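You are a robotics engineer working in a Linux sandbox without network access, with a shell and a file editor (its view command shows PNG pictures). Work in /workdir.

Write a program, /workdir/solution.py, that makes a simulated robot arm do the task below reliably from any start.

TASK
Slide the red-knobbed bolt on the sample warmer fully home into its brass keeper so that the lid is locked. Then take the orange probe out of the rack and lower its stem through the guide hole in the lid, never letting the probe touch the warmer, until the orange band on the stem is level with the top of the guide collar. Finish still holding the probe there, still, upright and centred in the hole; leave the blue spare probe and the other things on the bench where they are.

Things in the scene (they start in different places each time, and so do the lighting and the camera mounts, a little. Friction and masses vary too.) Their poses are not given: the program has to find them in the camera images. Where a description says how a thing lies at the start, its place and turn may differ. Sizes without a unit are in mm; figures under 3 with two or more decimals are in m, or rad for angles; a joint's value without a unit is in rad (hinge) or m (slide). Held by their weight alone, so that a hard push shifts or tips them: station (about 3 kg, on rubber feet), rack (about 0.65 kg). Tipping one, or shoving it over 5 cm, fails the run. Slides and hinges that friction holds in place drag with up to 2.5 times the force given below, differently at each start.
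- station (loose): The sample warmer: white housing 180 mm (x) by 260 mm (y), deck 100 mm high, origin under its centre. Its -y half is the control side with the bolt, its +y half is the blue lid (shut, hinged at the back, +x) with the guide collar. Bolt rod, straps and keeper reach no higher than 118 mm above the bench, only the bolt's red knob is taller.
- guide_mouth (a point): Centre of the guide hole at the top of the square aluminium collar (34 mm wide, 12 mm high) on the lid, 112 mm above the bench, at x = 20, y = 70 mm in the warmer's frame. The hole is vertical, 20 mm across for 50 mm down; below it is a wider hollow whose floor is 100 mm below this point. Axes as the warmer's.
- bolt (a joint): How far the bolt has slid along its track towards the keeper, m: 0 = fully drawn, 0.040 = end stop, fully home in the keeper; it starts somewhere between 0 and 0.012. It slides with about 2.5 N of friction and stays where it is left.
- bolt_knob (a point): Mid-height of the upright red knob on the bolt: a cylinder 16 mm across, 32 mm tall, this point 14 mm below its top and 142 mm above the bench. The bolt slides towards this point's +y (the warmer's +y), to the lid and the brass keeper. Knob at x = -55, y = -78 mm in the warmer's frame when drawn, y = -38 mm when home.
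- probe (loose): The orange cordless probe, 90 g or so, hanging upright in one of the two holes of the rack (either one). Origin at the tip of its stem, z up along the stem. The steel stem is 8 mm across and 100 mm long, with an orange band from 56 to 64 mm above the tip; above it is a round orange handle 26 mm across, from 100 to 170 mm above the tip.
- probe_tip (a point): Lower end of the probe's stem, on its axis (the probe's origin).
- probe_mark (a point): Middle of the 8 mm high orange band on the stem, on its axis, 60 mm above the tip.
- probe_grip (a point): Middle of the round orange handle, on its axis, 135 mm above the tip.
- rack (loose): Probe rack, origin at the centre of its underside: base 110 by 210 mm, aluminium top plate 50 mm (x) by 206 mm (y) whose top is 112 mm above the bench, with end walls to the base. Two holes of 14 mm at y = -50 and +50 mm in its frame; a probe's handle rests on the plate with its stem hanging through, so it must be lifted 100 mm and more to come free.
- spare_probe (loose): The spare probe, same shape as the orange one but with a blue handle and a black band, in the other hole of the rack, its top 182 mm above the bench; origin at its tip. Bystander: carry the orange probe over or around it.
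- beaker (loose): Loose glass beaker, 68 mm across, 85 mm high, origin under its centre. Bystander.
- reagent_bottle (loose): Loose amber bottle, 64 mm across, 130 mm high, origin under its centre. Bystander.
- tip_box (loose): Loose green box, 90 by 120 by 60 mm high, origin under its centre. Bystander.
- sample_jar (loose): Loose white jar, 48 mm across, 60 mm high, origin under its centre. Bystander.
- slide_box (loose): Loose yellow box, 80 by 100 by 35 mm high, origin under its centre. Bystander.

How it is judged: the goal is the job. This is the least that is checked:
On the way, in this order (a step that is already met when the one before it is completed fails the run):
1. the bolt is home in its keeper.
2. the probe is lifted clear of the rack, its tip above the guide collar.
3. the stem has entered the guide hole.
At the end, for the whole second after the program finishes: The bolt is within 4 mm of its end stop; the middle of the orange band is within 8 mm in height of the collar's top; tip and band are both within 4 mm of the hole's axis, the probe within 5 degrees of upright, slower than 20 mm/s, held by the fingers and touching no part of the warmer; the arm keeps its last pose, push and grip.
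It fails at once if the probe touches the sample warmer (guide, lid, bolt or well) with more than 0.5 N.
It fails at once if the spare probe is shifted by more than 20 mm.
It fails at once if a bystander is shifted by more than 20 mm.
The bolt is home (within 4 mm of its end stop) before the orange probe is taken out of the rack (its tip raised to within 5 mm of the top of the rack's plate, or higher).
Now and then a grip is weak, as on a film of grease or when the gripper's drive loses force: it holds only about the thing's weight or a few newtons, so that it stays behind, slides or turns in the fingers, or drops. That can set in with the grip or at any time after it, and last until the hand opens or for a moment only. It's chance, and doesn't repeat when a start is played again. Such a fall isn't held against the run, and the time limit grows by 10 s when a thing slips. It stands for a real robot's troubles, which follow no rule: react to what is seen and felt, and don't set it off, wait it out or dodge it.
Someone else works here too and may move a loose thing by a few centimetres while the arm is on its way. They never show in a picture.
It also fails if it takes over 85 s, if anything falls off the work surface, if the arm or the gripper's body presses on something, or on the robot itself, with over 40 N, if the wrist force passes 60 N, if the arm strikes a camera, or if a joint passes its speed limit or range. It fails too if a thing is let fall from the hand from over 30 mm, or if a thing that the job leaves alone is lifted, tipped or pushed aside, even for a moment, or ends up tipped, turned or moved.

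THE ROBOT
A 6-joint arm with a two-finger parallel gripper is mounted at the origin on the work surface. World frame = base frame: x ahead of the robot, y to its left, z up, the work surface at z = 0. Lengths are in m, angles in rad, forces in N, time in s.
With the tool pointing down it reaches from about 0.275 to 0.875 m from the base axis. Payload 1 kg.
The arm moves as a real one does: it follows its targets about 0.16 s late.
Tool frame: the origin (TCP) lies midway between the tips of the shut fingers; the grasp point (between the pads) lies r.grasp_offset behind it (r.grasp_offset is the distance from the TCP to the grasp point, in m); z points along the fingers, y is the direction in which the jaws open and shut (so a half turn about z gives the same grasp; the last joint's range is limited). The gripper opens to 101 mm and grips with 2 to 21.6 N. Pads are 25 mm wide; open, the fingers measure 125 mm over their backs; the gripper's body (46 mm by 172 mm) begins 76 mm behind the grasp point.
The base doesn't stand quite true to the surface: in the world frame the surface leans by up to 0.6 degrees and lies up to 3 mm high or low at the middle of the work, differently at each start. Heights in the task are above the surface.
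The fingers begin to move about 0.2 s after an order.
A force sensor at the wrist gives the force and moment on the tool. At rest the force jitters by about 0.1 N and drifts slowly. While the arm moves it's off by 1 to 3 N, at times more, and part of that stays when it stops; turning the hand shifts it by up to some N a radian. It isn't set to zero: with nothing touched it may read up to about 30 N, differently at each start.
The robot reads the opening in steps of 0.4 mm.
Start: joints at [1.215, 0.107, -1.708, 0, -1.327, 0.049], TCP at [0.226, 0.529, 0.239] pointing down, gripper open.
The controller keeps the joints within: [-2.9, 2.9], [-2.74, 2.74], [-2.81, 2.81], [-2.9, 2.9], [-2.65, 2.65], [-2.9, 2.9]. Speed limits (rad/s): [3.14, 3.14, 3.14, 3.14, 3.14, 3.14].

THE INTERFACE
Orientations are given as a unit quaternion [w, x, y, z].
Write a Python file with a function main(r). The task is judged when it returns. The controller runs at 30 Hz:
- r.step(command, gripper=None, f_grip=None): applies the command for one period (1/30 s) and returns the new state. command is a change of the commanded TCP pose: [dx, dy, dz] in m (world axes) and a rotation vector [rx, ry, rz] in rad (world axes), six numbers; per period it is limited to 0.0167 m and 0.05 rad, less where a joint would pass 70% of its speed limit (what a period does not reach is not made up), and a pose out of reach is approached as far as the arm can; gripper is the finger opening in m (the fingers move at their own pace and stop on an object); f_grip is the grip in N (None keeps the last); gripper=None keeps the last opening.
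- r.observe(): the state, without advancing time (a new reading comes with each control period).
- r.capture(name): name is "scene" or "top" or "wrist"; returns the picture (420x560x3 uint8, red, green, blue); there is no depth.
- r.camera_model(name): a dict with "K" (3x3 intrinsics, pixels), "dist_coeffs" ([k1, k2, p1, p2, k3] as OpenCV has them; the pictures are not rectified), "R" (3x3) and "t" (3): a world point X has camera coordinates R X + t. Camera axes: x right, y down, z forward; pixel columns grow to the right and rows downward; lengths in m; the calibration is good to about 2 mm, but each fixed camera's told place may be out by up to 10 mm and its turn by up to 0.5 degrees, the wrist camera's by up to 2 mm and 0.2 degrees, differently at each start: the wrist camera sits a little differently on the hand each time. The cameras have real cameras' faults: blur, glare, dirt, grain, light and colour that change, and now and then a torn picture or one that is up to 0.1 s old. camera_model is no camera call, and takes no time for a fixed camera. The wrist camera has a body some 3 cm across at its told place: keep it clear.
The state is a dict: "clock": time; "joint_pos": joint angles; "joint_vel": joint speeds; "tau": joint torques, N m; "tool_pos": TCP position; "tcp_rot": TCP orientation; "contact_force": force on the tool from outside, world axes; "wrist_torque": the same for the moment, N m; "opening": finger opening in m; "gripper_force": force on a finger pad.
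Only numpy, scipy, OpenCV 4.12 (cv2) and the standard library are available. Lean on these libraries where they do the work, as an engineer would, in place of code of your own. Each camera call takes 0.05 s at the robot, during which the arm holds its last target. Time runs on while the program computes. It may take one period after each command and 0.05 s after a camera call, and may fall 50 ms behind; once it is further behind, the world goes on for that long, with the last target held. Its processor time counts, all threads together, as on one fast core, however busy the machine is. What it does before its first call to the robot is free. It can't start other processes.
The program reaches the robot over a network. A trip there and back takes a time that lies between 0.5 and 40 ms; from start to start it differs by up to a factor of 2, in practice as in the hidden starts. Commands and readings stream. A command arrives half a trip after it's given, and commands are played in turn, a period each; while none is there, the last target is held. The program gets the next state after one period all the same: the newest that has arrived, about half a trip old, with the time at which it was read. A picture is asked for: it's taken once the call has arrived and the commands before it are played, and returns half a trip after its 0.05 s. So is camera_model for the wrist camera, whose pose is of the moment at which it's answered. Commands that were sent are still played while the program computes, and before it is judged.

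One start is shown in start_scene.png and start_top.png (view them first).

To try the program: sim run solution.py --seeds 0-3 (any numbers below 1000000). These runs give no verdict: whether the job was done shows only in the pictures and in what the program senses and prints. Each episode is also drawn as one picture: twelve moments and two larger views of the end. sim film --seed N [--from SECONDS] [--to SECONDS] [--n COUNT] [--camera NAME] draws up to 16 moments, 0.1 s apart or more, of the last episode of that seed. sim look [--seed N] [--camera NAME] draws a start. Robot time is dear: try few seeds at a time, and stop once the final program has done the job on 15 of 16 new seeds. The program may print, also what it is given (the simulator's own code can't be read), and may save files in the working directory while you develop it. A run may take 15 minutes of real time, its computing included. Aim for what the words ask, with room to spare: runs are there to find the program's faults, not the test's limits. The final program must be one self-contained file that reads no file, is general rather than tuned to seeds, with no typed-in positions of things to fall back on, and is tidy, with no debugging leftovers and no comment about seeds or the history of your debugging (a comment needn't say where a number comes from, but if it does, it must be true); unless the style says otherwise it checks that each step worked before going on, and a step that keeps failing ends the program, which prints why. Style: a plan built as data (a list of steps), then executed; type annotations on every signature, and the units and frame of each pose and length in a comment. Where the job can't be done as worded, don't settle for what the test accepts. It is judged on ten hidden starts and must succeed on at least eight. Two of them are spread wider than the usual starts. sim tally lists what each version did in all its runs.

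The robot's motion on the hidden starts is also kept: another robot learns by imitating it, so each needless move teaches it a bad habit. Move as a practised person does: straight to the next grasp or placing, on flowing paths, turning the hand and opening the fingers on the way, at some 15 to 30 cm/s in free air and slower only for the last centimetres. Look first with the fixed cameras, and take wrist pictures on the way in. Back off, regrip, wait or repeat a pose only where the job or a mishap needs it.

View /workdir/start_scene.png

View /workdir/start_top.png

```bash
cd /workdir; ls -la; sim --help; sim run --help; sim look --help; sim film --help; nproc; python3 -c "import cv2,scipy,numpy,sys;print(sys.version,cv2.__version__,scipy.__version__,numpy.__version__)"; pip list 2>/dev/null
```

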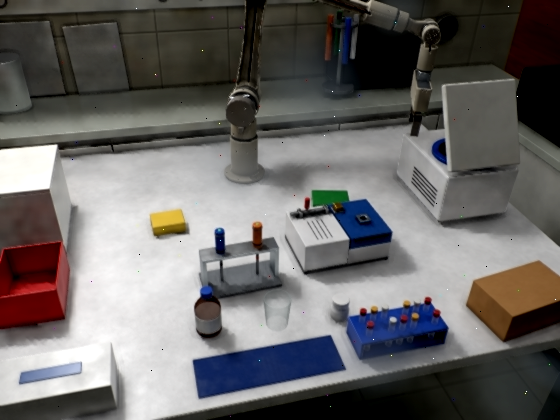

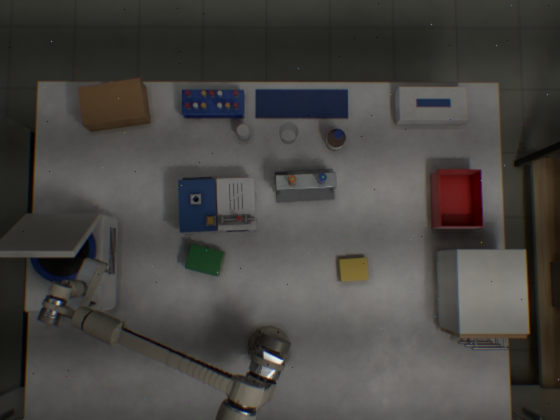

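```text
total 464
drwxr-xr-x  3 agent agent   4096 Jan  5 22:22 .
drwxr-xr-x 23 root  root    4096 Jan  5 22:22 ..
drwxr-xr-x  2 agent agent   4096 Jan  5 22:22 pics
-rw-r--r--  1 agent agent 253811 Jan  1  1970 start_scene.png
-rw-r--r--  1 agent agent 208188 Jan  1  1970 start_top.png
usage: sim [-h] {run,look,film,tally} ...

positional arguments:
  {run,look,film,tally}

options:
  -h, --help            show this help message and exit
usage: sim run [-h] [--seeds SEEDS] [--film] program

positional arguments:
  program

options:
  -h, --help     show this help message and exit
  --seeds SEEDS
  --film
usage: sim look [-h] [--seed SEED] [--camera CAMERA]

options:
  -h, --help       show this help message and exit
  --seed SEED
  --camera CAMERA
usage: sim film [-h] [--seed SEED] [--from START] [--to STOP] [--n N]
                [--camera CAMERA]

options:
  -h, --help       show this help message and exit
  --seed SEED
  --from START
  --to STOP
  --n N
  --camera CAMERA
4
3.13.15 (main, Aug  5 2026, 12:25:43) [GCC 15.3.0] 4.12.0 1.16.1 2.3.5
```

```bash
cd /workdir; for s in 1 2 3 4 5 6; do for c in top scene; do sim look --seed $s --camera $c; done; done; sim look --seed 1 --camera wrist; ls pics; sim tally
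```

```text
picture: /workdir/pics/look_1.png
picture: /workdir/pics/look_2.png
picture: /workdir/pics/look_3.png
picture: /workdir/pics/look_4.png
picture: /workdir/pics/look_5.png
picture: /workdir/pics/look_6.png
picture: /workdir/pics/look_7.png
picture: /workdir/pics/look_8.png
picture: /workdir/pics/look_9.png
picture: /workdir/pics/look_10.png
picture: /workdir/pics/look_11.png
picture: /workdir/pics/look_12.png
picture: /workdir/pics/look_13.png
look_1.png
look_10.png
look_11.png
look_12.png
look_13.png
look_2.png
look_3.png
look_4.png
look_5.png
look_6.png
look_7.png
look_8.png
look_9.png
no runs yet
```

```bash
cd /workdir; python3 -c "
import cv2,numpy as np
I=[cv2.imread(f'pics/look_{i}.png') for i in range(1,14)]
print([i.shape for i in I])
t=I[0:12:2];s=I[1:12:2]
cv2.imwrite('t.png',np.vstack([np.hstack(t[:3]),np.hstack(t[3:])]))
cv2.imwrite('s.png',np.vstack([np.hstack(s[:3]),np.hstack(s[3:])]))"
```

View /workdir/t.png

View /workdir/s.png

View /workdir/pics/look_13.png

```text
[(420, 560, 3), (420, 560, 3), (420, 560, 3), (420, 560, 3), (420, 560, 3), (420, 560, 3), (420, 560, 3), (420, 560, 3), (420, 560, 3), (420, 560, 3), (420, 560, 3), (420, 560, 3), (420, 560, 3)]
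```

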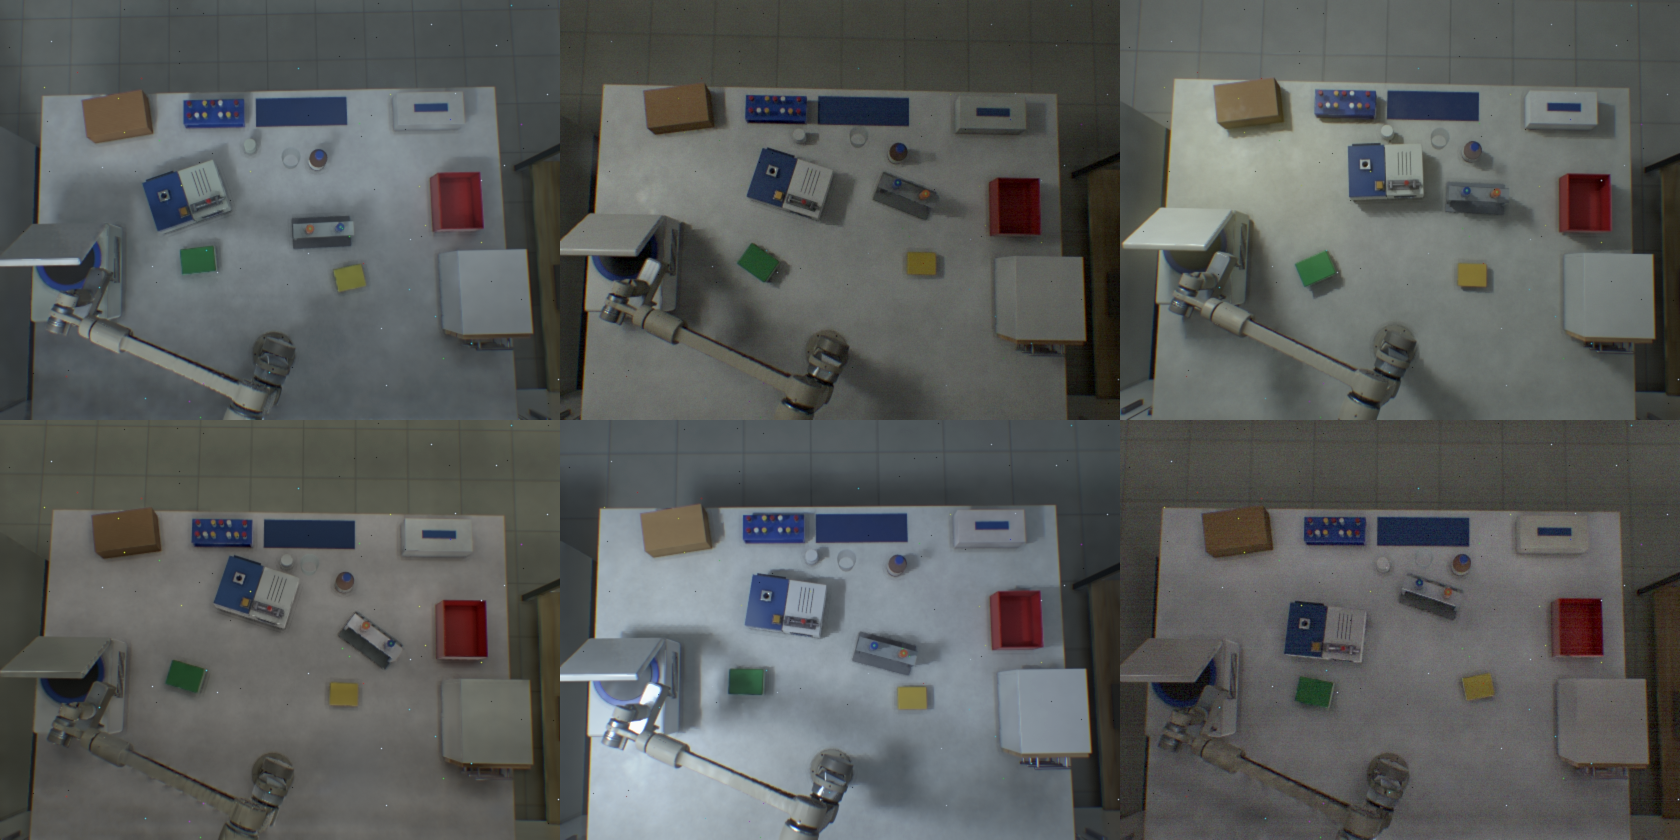

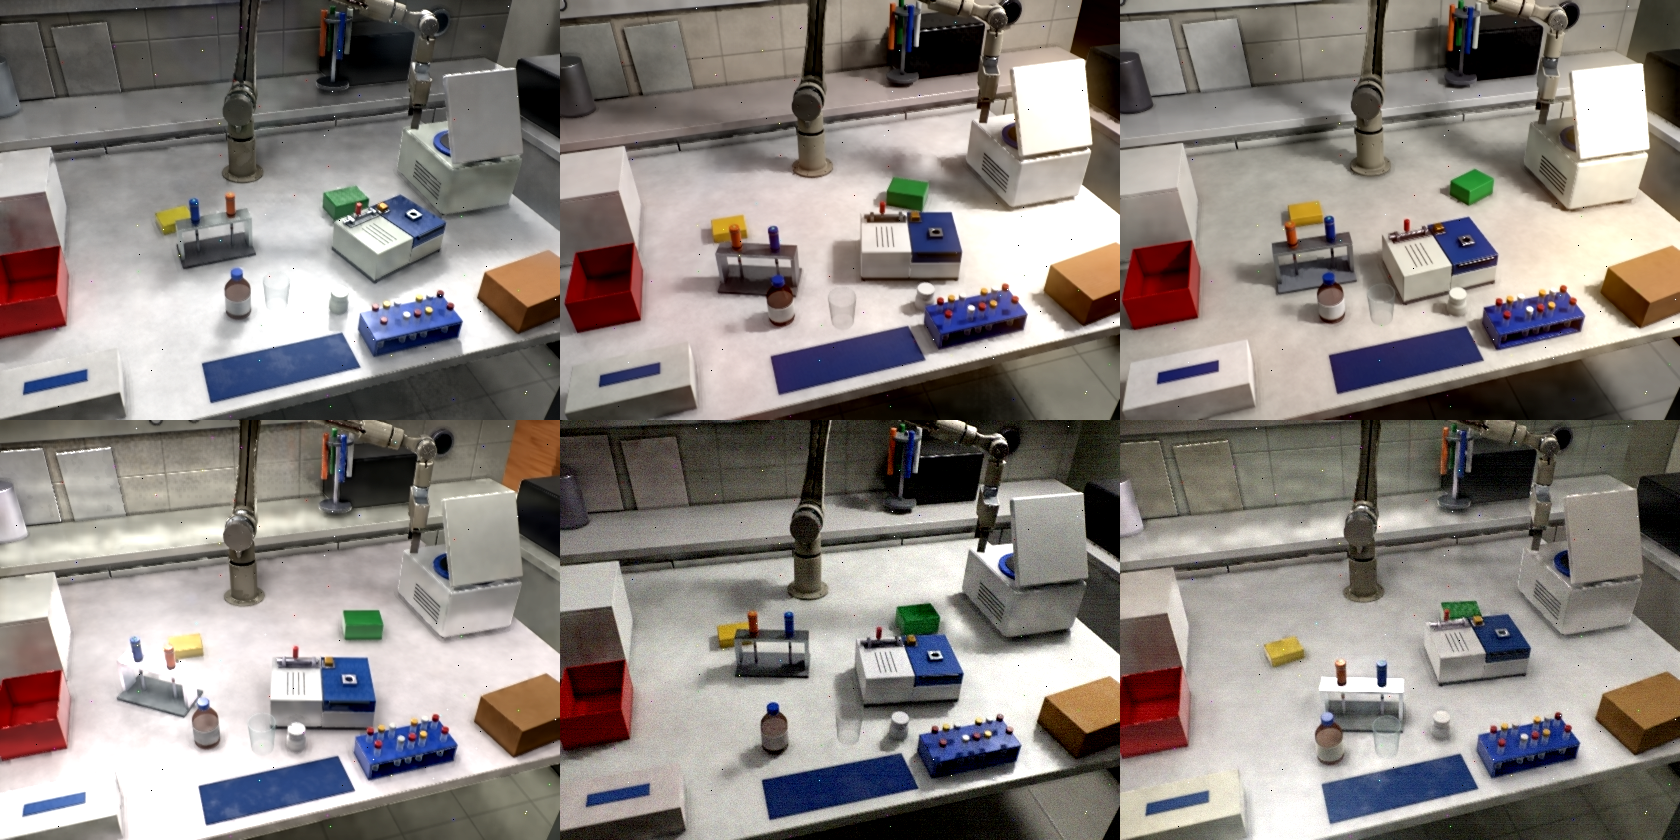

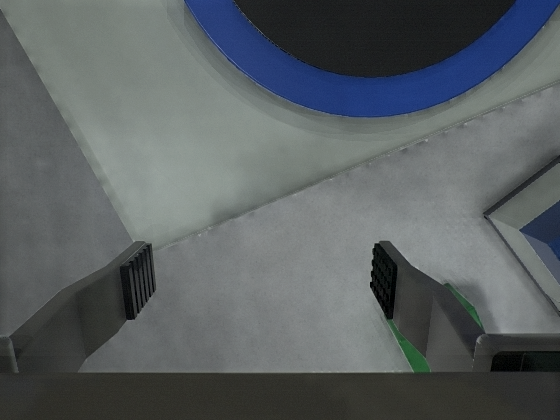

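```bash
cd /workdir; mkdir -p d; cat > p0.py <<'E'
import numpy as np, pickle, time, os
def main(r):
    np.set_printoptions(precision=4,suppress=True)
    s=r.observe(); print(s, r.grasp_offset, [a for a in dir(r) if not a.startswith('_')])
    D={'s':s}
    for n in ['scene','top','wrist']:
        D[n]=([r.capture(n) for _ in range(3)],r.camera_model(n)); print(n,D[n][1], r.observe()['clock'])
    pickle.dump(D,open(f'/workdir/d/start_{time.time():.3f}.pkl','wb'))
E
sim run p0.py --seeds 0-1; ls d
```

```text
seed 0: ran (2.08 s)
  peaks (forces smoothed over 0.04 s; joint_speed as a share of its limit): {'wrist_N': 0.35, 'joint_speed': 0.0}
  printed:
    {'clock': 0.0, 'joint_pos': array([ 1.2149,  0.1065, -1.7218,  0.0026, -1.3273,  0.0489]), 'joint_vel': array([ 0.0022,  0.0031, -0.0063,  0.0019, -0.0002,  0.0001]), 'tau': array([ -0.0779, -17.084 ,  13.5996,  -0.6115,  -0.073 ,   0.0021]), 'tool_pos': array([0.2236, 0.5229, 0.2311]), 'tcp_rot': array([ 0.0031,  0.835 ,  0.5502, -0.0064]), 'contact_force': array([  9.5326,  18.6634, -31.283 ]), 'wrist_torque': array([ 0.4584, -0.5619, -0.1947]), 'gripper_force': 0.0, 'opening': 0.1008} 0.0115 ['MotionError', 'camera_model', 'capture', 'grasp_offset', 'observe', 'step']
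    scene {'K': array([[530.075 ,   0.    , 275.3   ],
           [  0.    , 530.075 , 219.9125],
           [  0.    ,   0.    ,   1.    ]]), 'dist_coeffs': array([0.0078, 0.    , 0.    , 0.    , 0.    ]), 'R': array([[ 0.2611,  0.9652,  0.0124],
           [ 0.5617, -0.1415, -0.8152],
           [-0.7851,  0.2198, -0.5791]]), 't': array([-0.1051, -0.1698,  1.9292])} 0.2333
    top {'K': array([[535.5583,   0.    , 279.0333],
           [  0.    , 534.8817, 215.24  ],
           [  0.    ,   0.    ,   1.    ]]), 'dist_coeffs': array([0., 0., 0., 0., 0.]), 'R': array([[-0.0102, -0.9999, -0.0053],
           [-0.9937,  0.0107, -0.1115],
           [ 0.1115,  0.0041, -0.9938]]), 't': array([-0.0302,  0.4885,  1.8757])} 0.4833
    wrist {'K': array([[342.4663,   0.    , 279.5962],
           [  0.    , 341.9762, 205.8863],
           [  0.    ,   0.    ,   1.    ]]), 'dist_coeffs': array([-0.0549,  0.062 ,  0.0002, -0.    , -0.021 ]), 'R': array([[ 0.919 , -0.3943, -0.0023],
           [-0.3801, -0.8873,  0.2611],
           [-0.105 , -0.2391, -0.9653]]), 't': array([-0.0043,  0.5153,  0.5315])} 0.7667
seed 1: ran (2.04 s)
  peaks (forces smoothed over 0.04 s; joint_speed as a share of its limit): {'wrist_N': 0.36, 'joint_speed': 0.0}
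  printed:
    {'clock': 0.0, 'joint_pos': array([ 1.215 ,  0.1065, -1.7219,  0.0027, -1.3274,  0.049 ]), 'joint_vel': array([ 0.001 ,  0.0038, -0.0065,  0.0019,  0.0028,  0.0014]), 'tau': array([ -0.1302, -16.9334,  13.6475,  -0.6291,  -0.0515,   0.0049]), 'tool_pos': array([0.2235, 0.5229, 0.231 ]), 'tcp_rot': array([ 0.0032,  0.835 ,  0.5502, -0.0065]), 'contact_force': array([  2.8737, -17.5487,  -8.0602]), 'wrist_torque': array([-0.1875,  0.0761, -0.221 ]), 'gripper_force': 0.0, 'opening': 0.1008} 0.0115 ['MotionError', 'camera_model', 'capture', 'grasp_offset', 'observe', 'step']
    scene {'K': array([[530.075 ,   0.    , 275.3   ],
           [  0.    , 530.075 , 219.9125],
           [  0.    ,   0.    ,   1.    ]]), 'dist_coeffs': array([0.0078, 0.    , 0.    , 0.    , 0.    ]), 'R': array([[ 0.2786,  0.9604,  0.0073],
           [ 0.5396, -0.1502, -0.8284],
           [-0.7945,  0.2347, -0.56  ]]), 't': array([-0.1197, -0.1759,  1.9147])} 0.225
    top {'K': array([[535.5583,   0.    , 279.0333],
           [  0.    , 534.8817, 215.24  ],
           [  0.    ,   0.    ,   1.    ]]), 'dist_coeffs': array([0., 0., 0., 0., 0.]), 'R': array([[-0.02  , -0.9998, -0.0067],
           [-0.9938,  0.0206, -0.1092],
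           [ 0.1093,  0.0044, -0.994 ]]), 't': array([-0.0011,  0.4792,  1.8941])} 0.4583
    wrist {'K': array([[342.4663,   0.    , 279.5962],
           [  0.    , 341.9762, 205.8863],
           [  0.    ,   0.    ,   1.    ]]), 'dist_coeffs': array([-0.0549,  0.062 ,  0.0002, -0.    , -0.021 ]), 'R': array([[ 0.919 , -0.3942, -0.0023],
           [-0.38  , -0.8874,  0.261 ],
           [-0.105 , -0.239 , -0.9653]]), 't': array([-0.0043,  0.5153,  0.5316])} 0.725
2 run
start_1799187912.103.pkl
start_1799187912.936.pkl
```

```bash
cd /workdir; cat > a.py <<'E'
import pickle,glob,numpy as np,cv2
from scipy.spatial.transform import Rotation as Ro
np.set_printoptions(precision=4,suppress=True)
for f in sorted(glob.glob('d/start*')):
    D=pickle.load(open(f,'rb'));s=D['s'];m=D['wrist'][1]
    Rt=Ro.from_quat(s['tcp_rot'],scalar_first=True).as_matrix()
    c=-m['R'].T@m['t']
    print(Rt,'\n',Rt.T@(c-s['tool_pos']),'\n',Rt.T@m['R'].T)
    for n in ['scene','top']:
        m=D[n][1];print(n,-m['R'].T@m['t'])
a=D['top'][0][0][130:290,120:380];b=D['scene'][0][0][160:320,160:460]
cv2.imwrite('t.png',np.vstack([cv2.resize(a,(1300,800),interpolation=cv2.INTER_CUBIC),cv2.resize(b,(1300,693),interpolation=cv2.INTER_CUBIC)]))
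E
python3 a.py
```

View /workdir/t.png

```text
[[ 0.3944  0.9189 -0.0074]
 [ 0.9188 -0.3944 -0.0124]
 [-0.0143 -0.0019 -0.9999]] 
 [ 0.0654  0.0056 -0.1486] 
 [[ 0.0002 -0.969  -0.2472]
 [ 1.      0.0003 -0.0004]
 [ 0.0005 -0.2472  0.969 ]]
scene [ 1.6495 -0.3609  0.9275]
top [ 0.2691 -0.0193  1.9351]
[[ 0.3944  0.9189 -0.0073]
 [ 0.9188 -0.3945 -0.0122]
 [-0.0141 -0.0019 -0.9999]] 
 [ 0.0654  0.0056 -0.1484] 
 [[ 0.0002 -0.9689 -0.2474]
 [ 1.      0.0002 -0.0004]
 [ 0.0004 -0.2474  0.9689]]
scene [ 1.6374 -0.3466  0.9801]
top [ 0.2759 -0.0432  1.9182]
```

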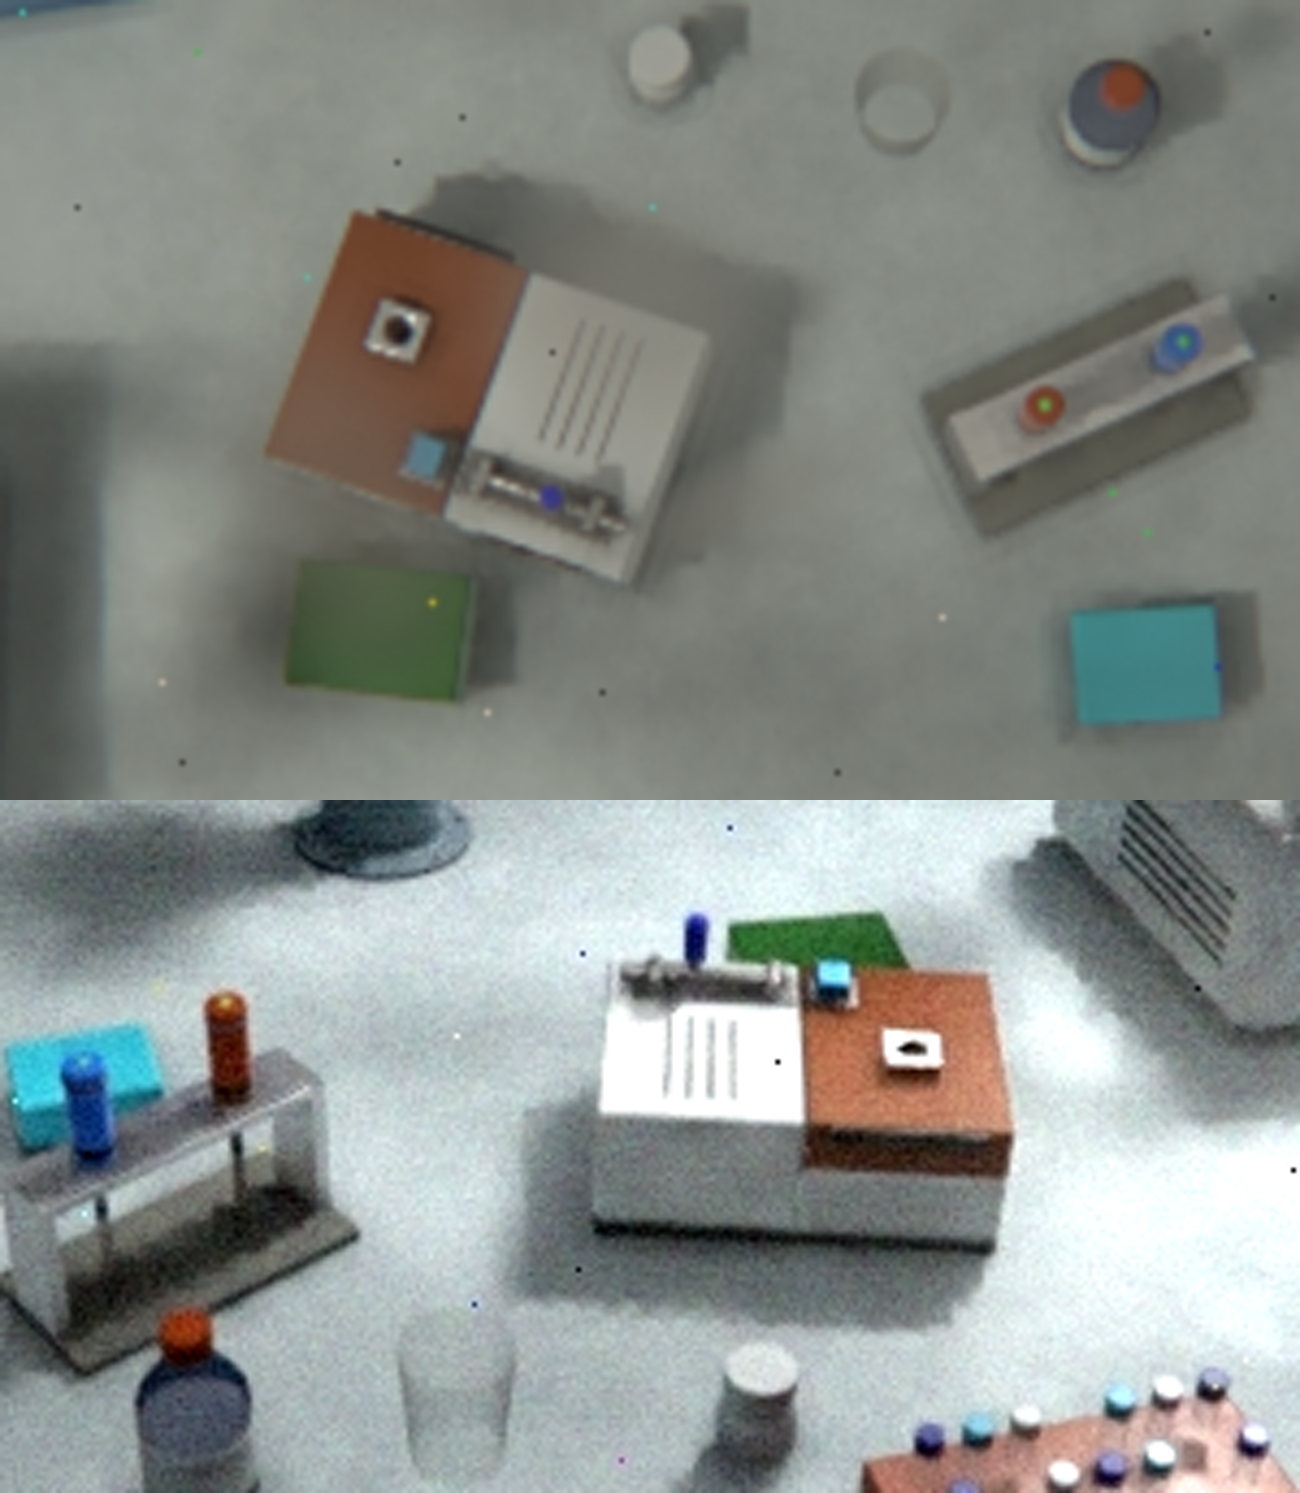

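```bash
cd /workdir; cat > a.py <<'E'
import pickle,glob,numpy as np,cv2
np.set_printoptions(precision=3,suppress=True)
D=pickle.load(open(sorted(glob.glob('d/start*'))[1],'rb'))
P=[D[n][1]['K']@np.c_[D[n][1]['R'],D[n][1]['t']] for n in ['top','scene']]
for n,a,b in [('lid top',(82,262),(444,74)),('lid bot',(101,225),(449,164)),('body far',(113,226),(441,170)),('body near',(103,318),(402,131))]:
    X=cv2.triangulatePoints(P[0],P[1],np.float64(a),np.float64(b));X=(X/X[3]).ravel();print(n,X[:3],[(p@X)[:2]/(p@X)[2] for p in P])
a=D['top'][0][0][200:360,0:160];b=D['scene'][0][0][50:210,380:540]
cv2.imwrite('t.png',cv2.resize(np.hstack([a,b])[...,::-1],None,fx=4,fy=4,interpolation=cv2.INTER_CUBIC))
E
python3 a.py
```

View /workdir/t.png

```text
lid top [0.322 0.514 0.441] [array([ 79.449, 260.647]), array([441.305,  74.42 ])]
lid bot [0.439 0.53  0.208] [array([102.76 , 225.884]), array([451.115, 163.639])]
body far [0.44  0.502 0.191] [array([113.36 , 226.177]), array([441.433, 169.932])]
body near [0.143 0.527 0.176] [array([104.598, 318.701]), array([403.633, 130.774])]
```

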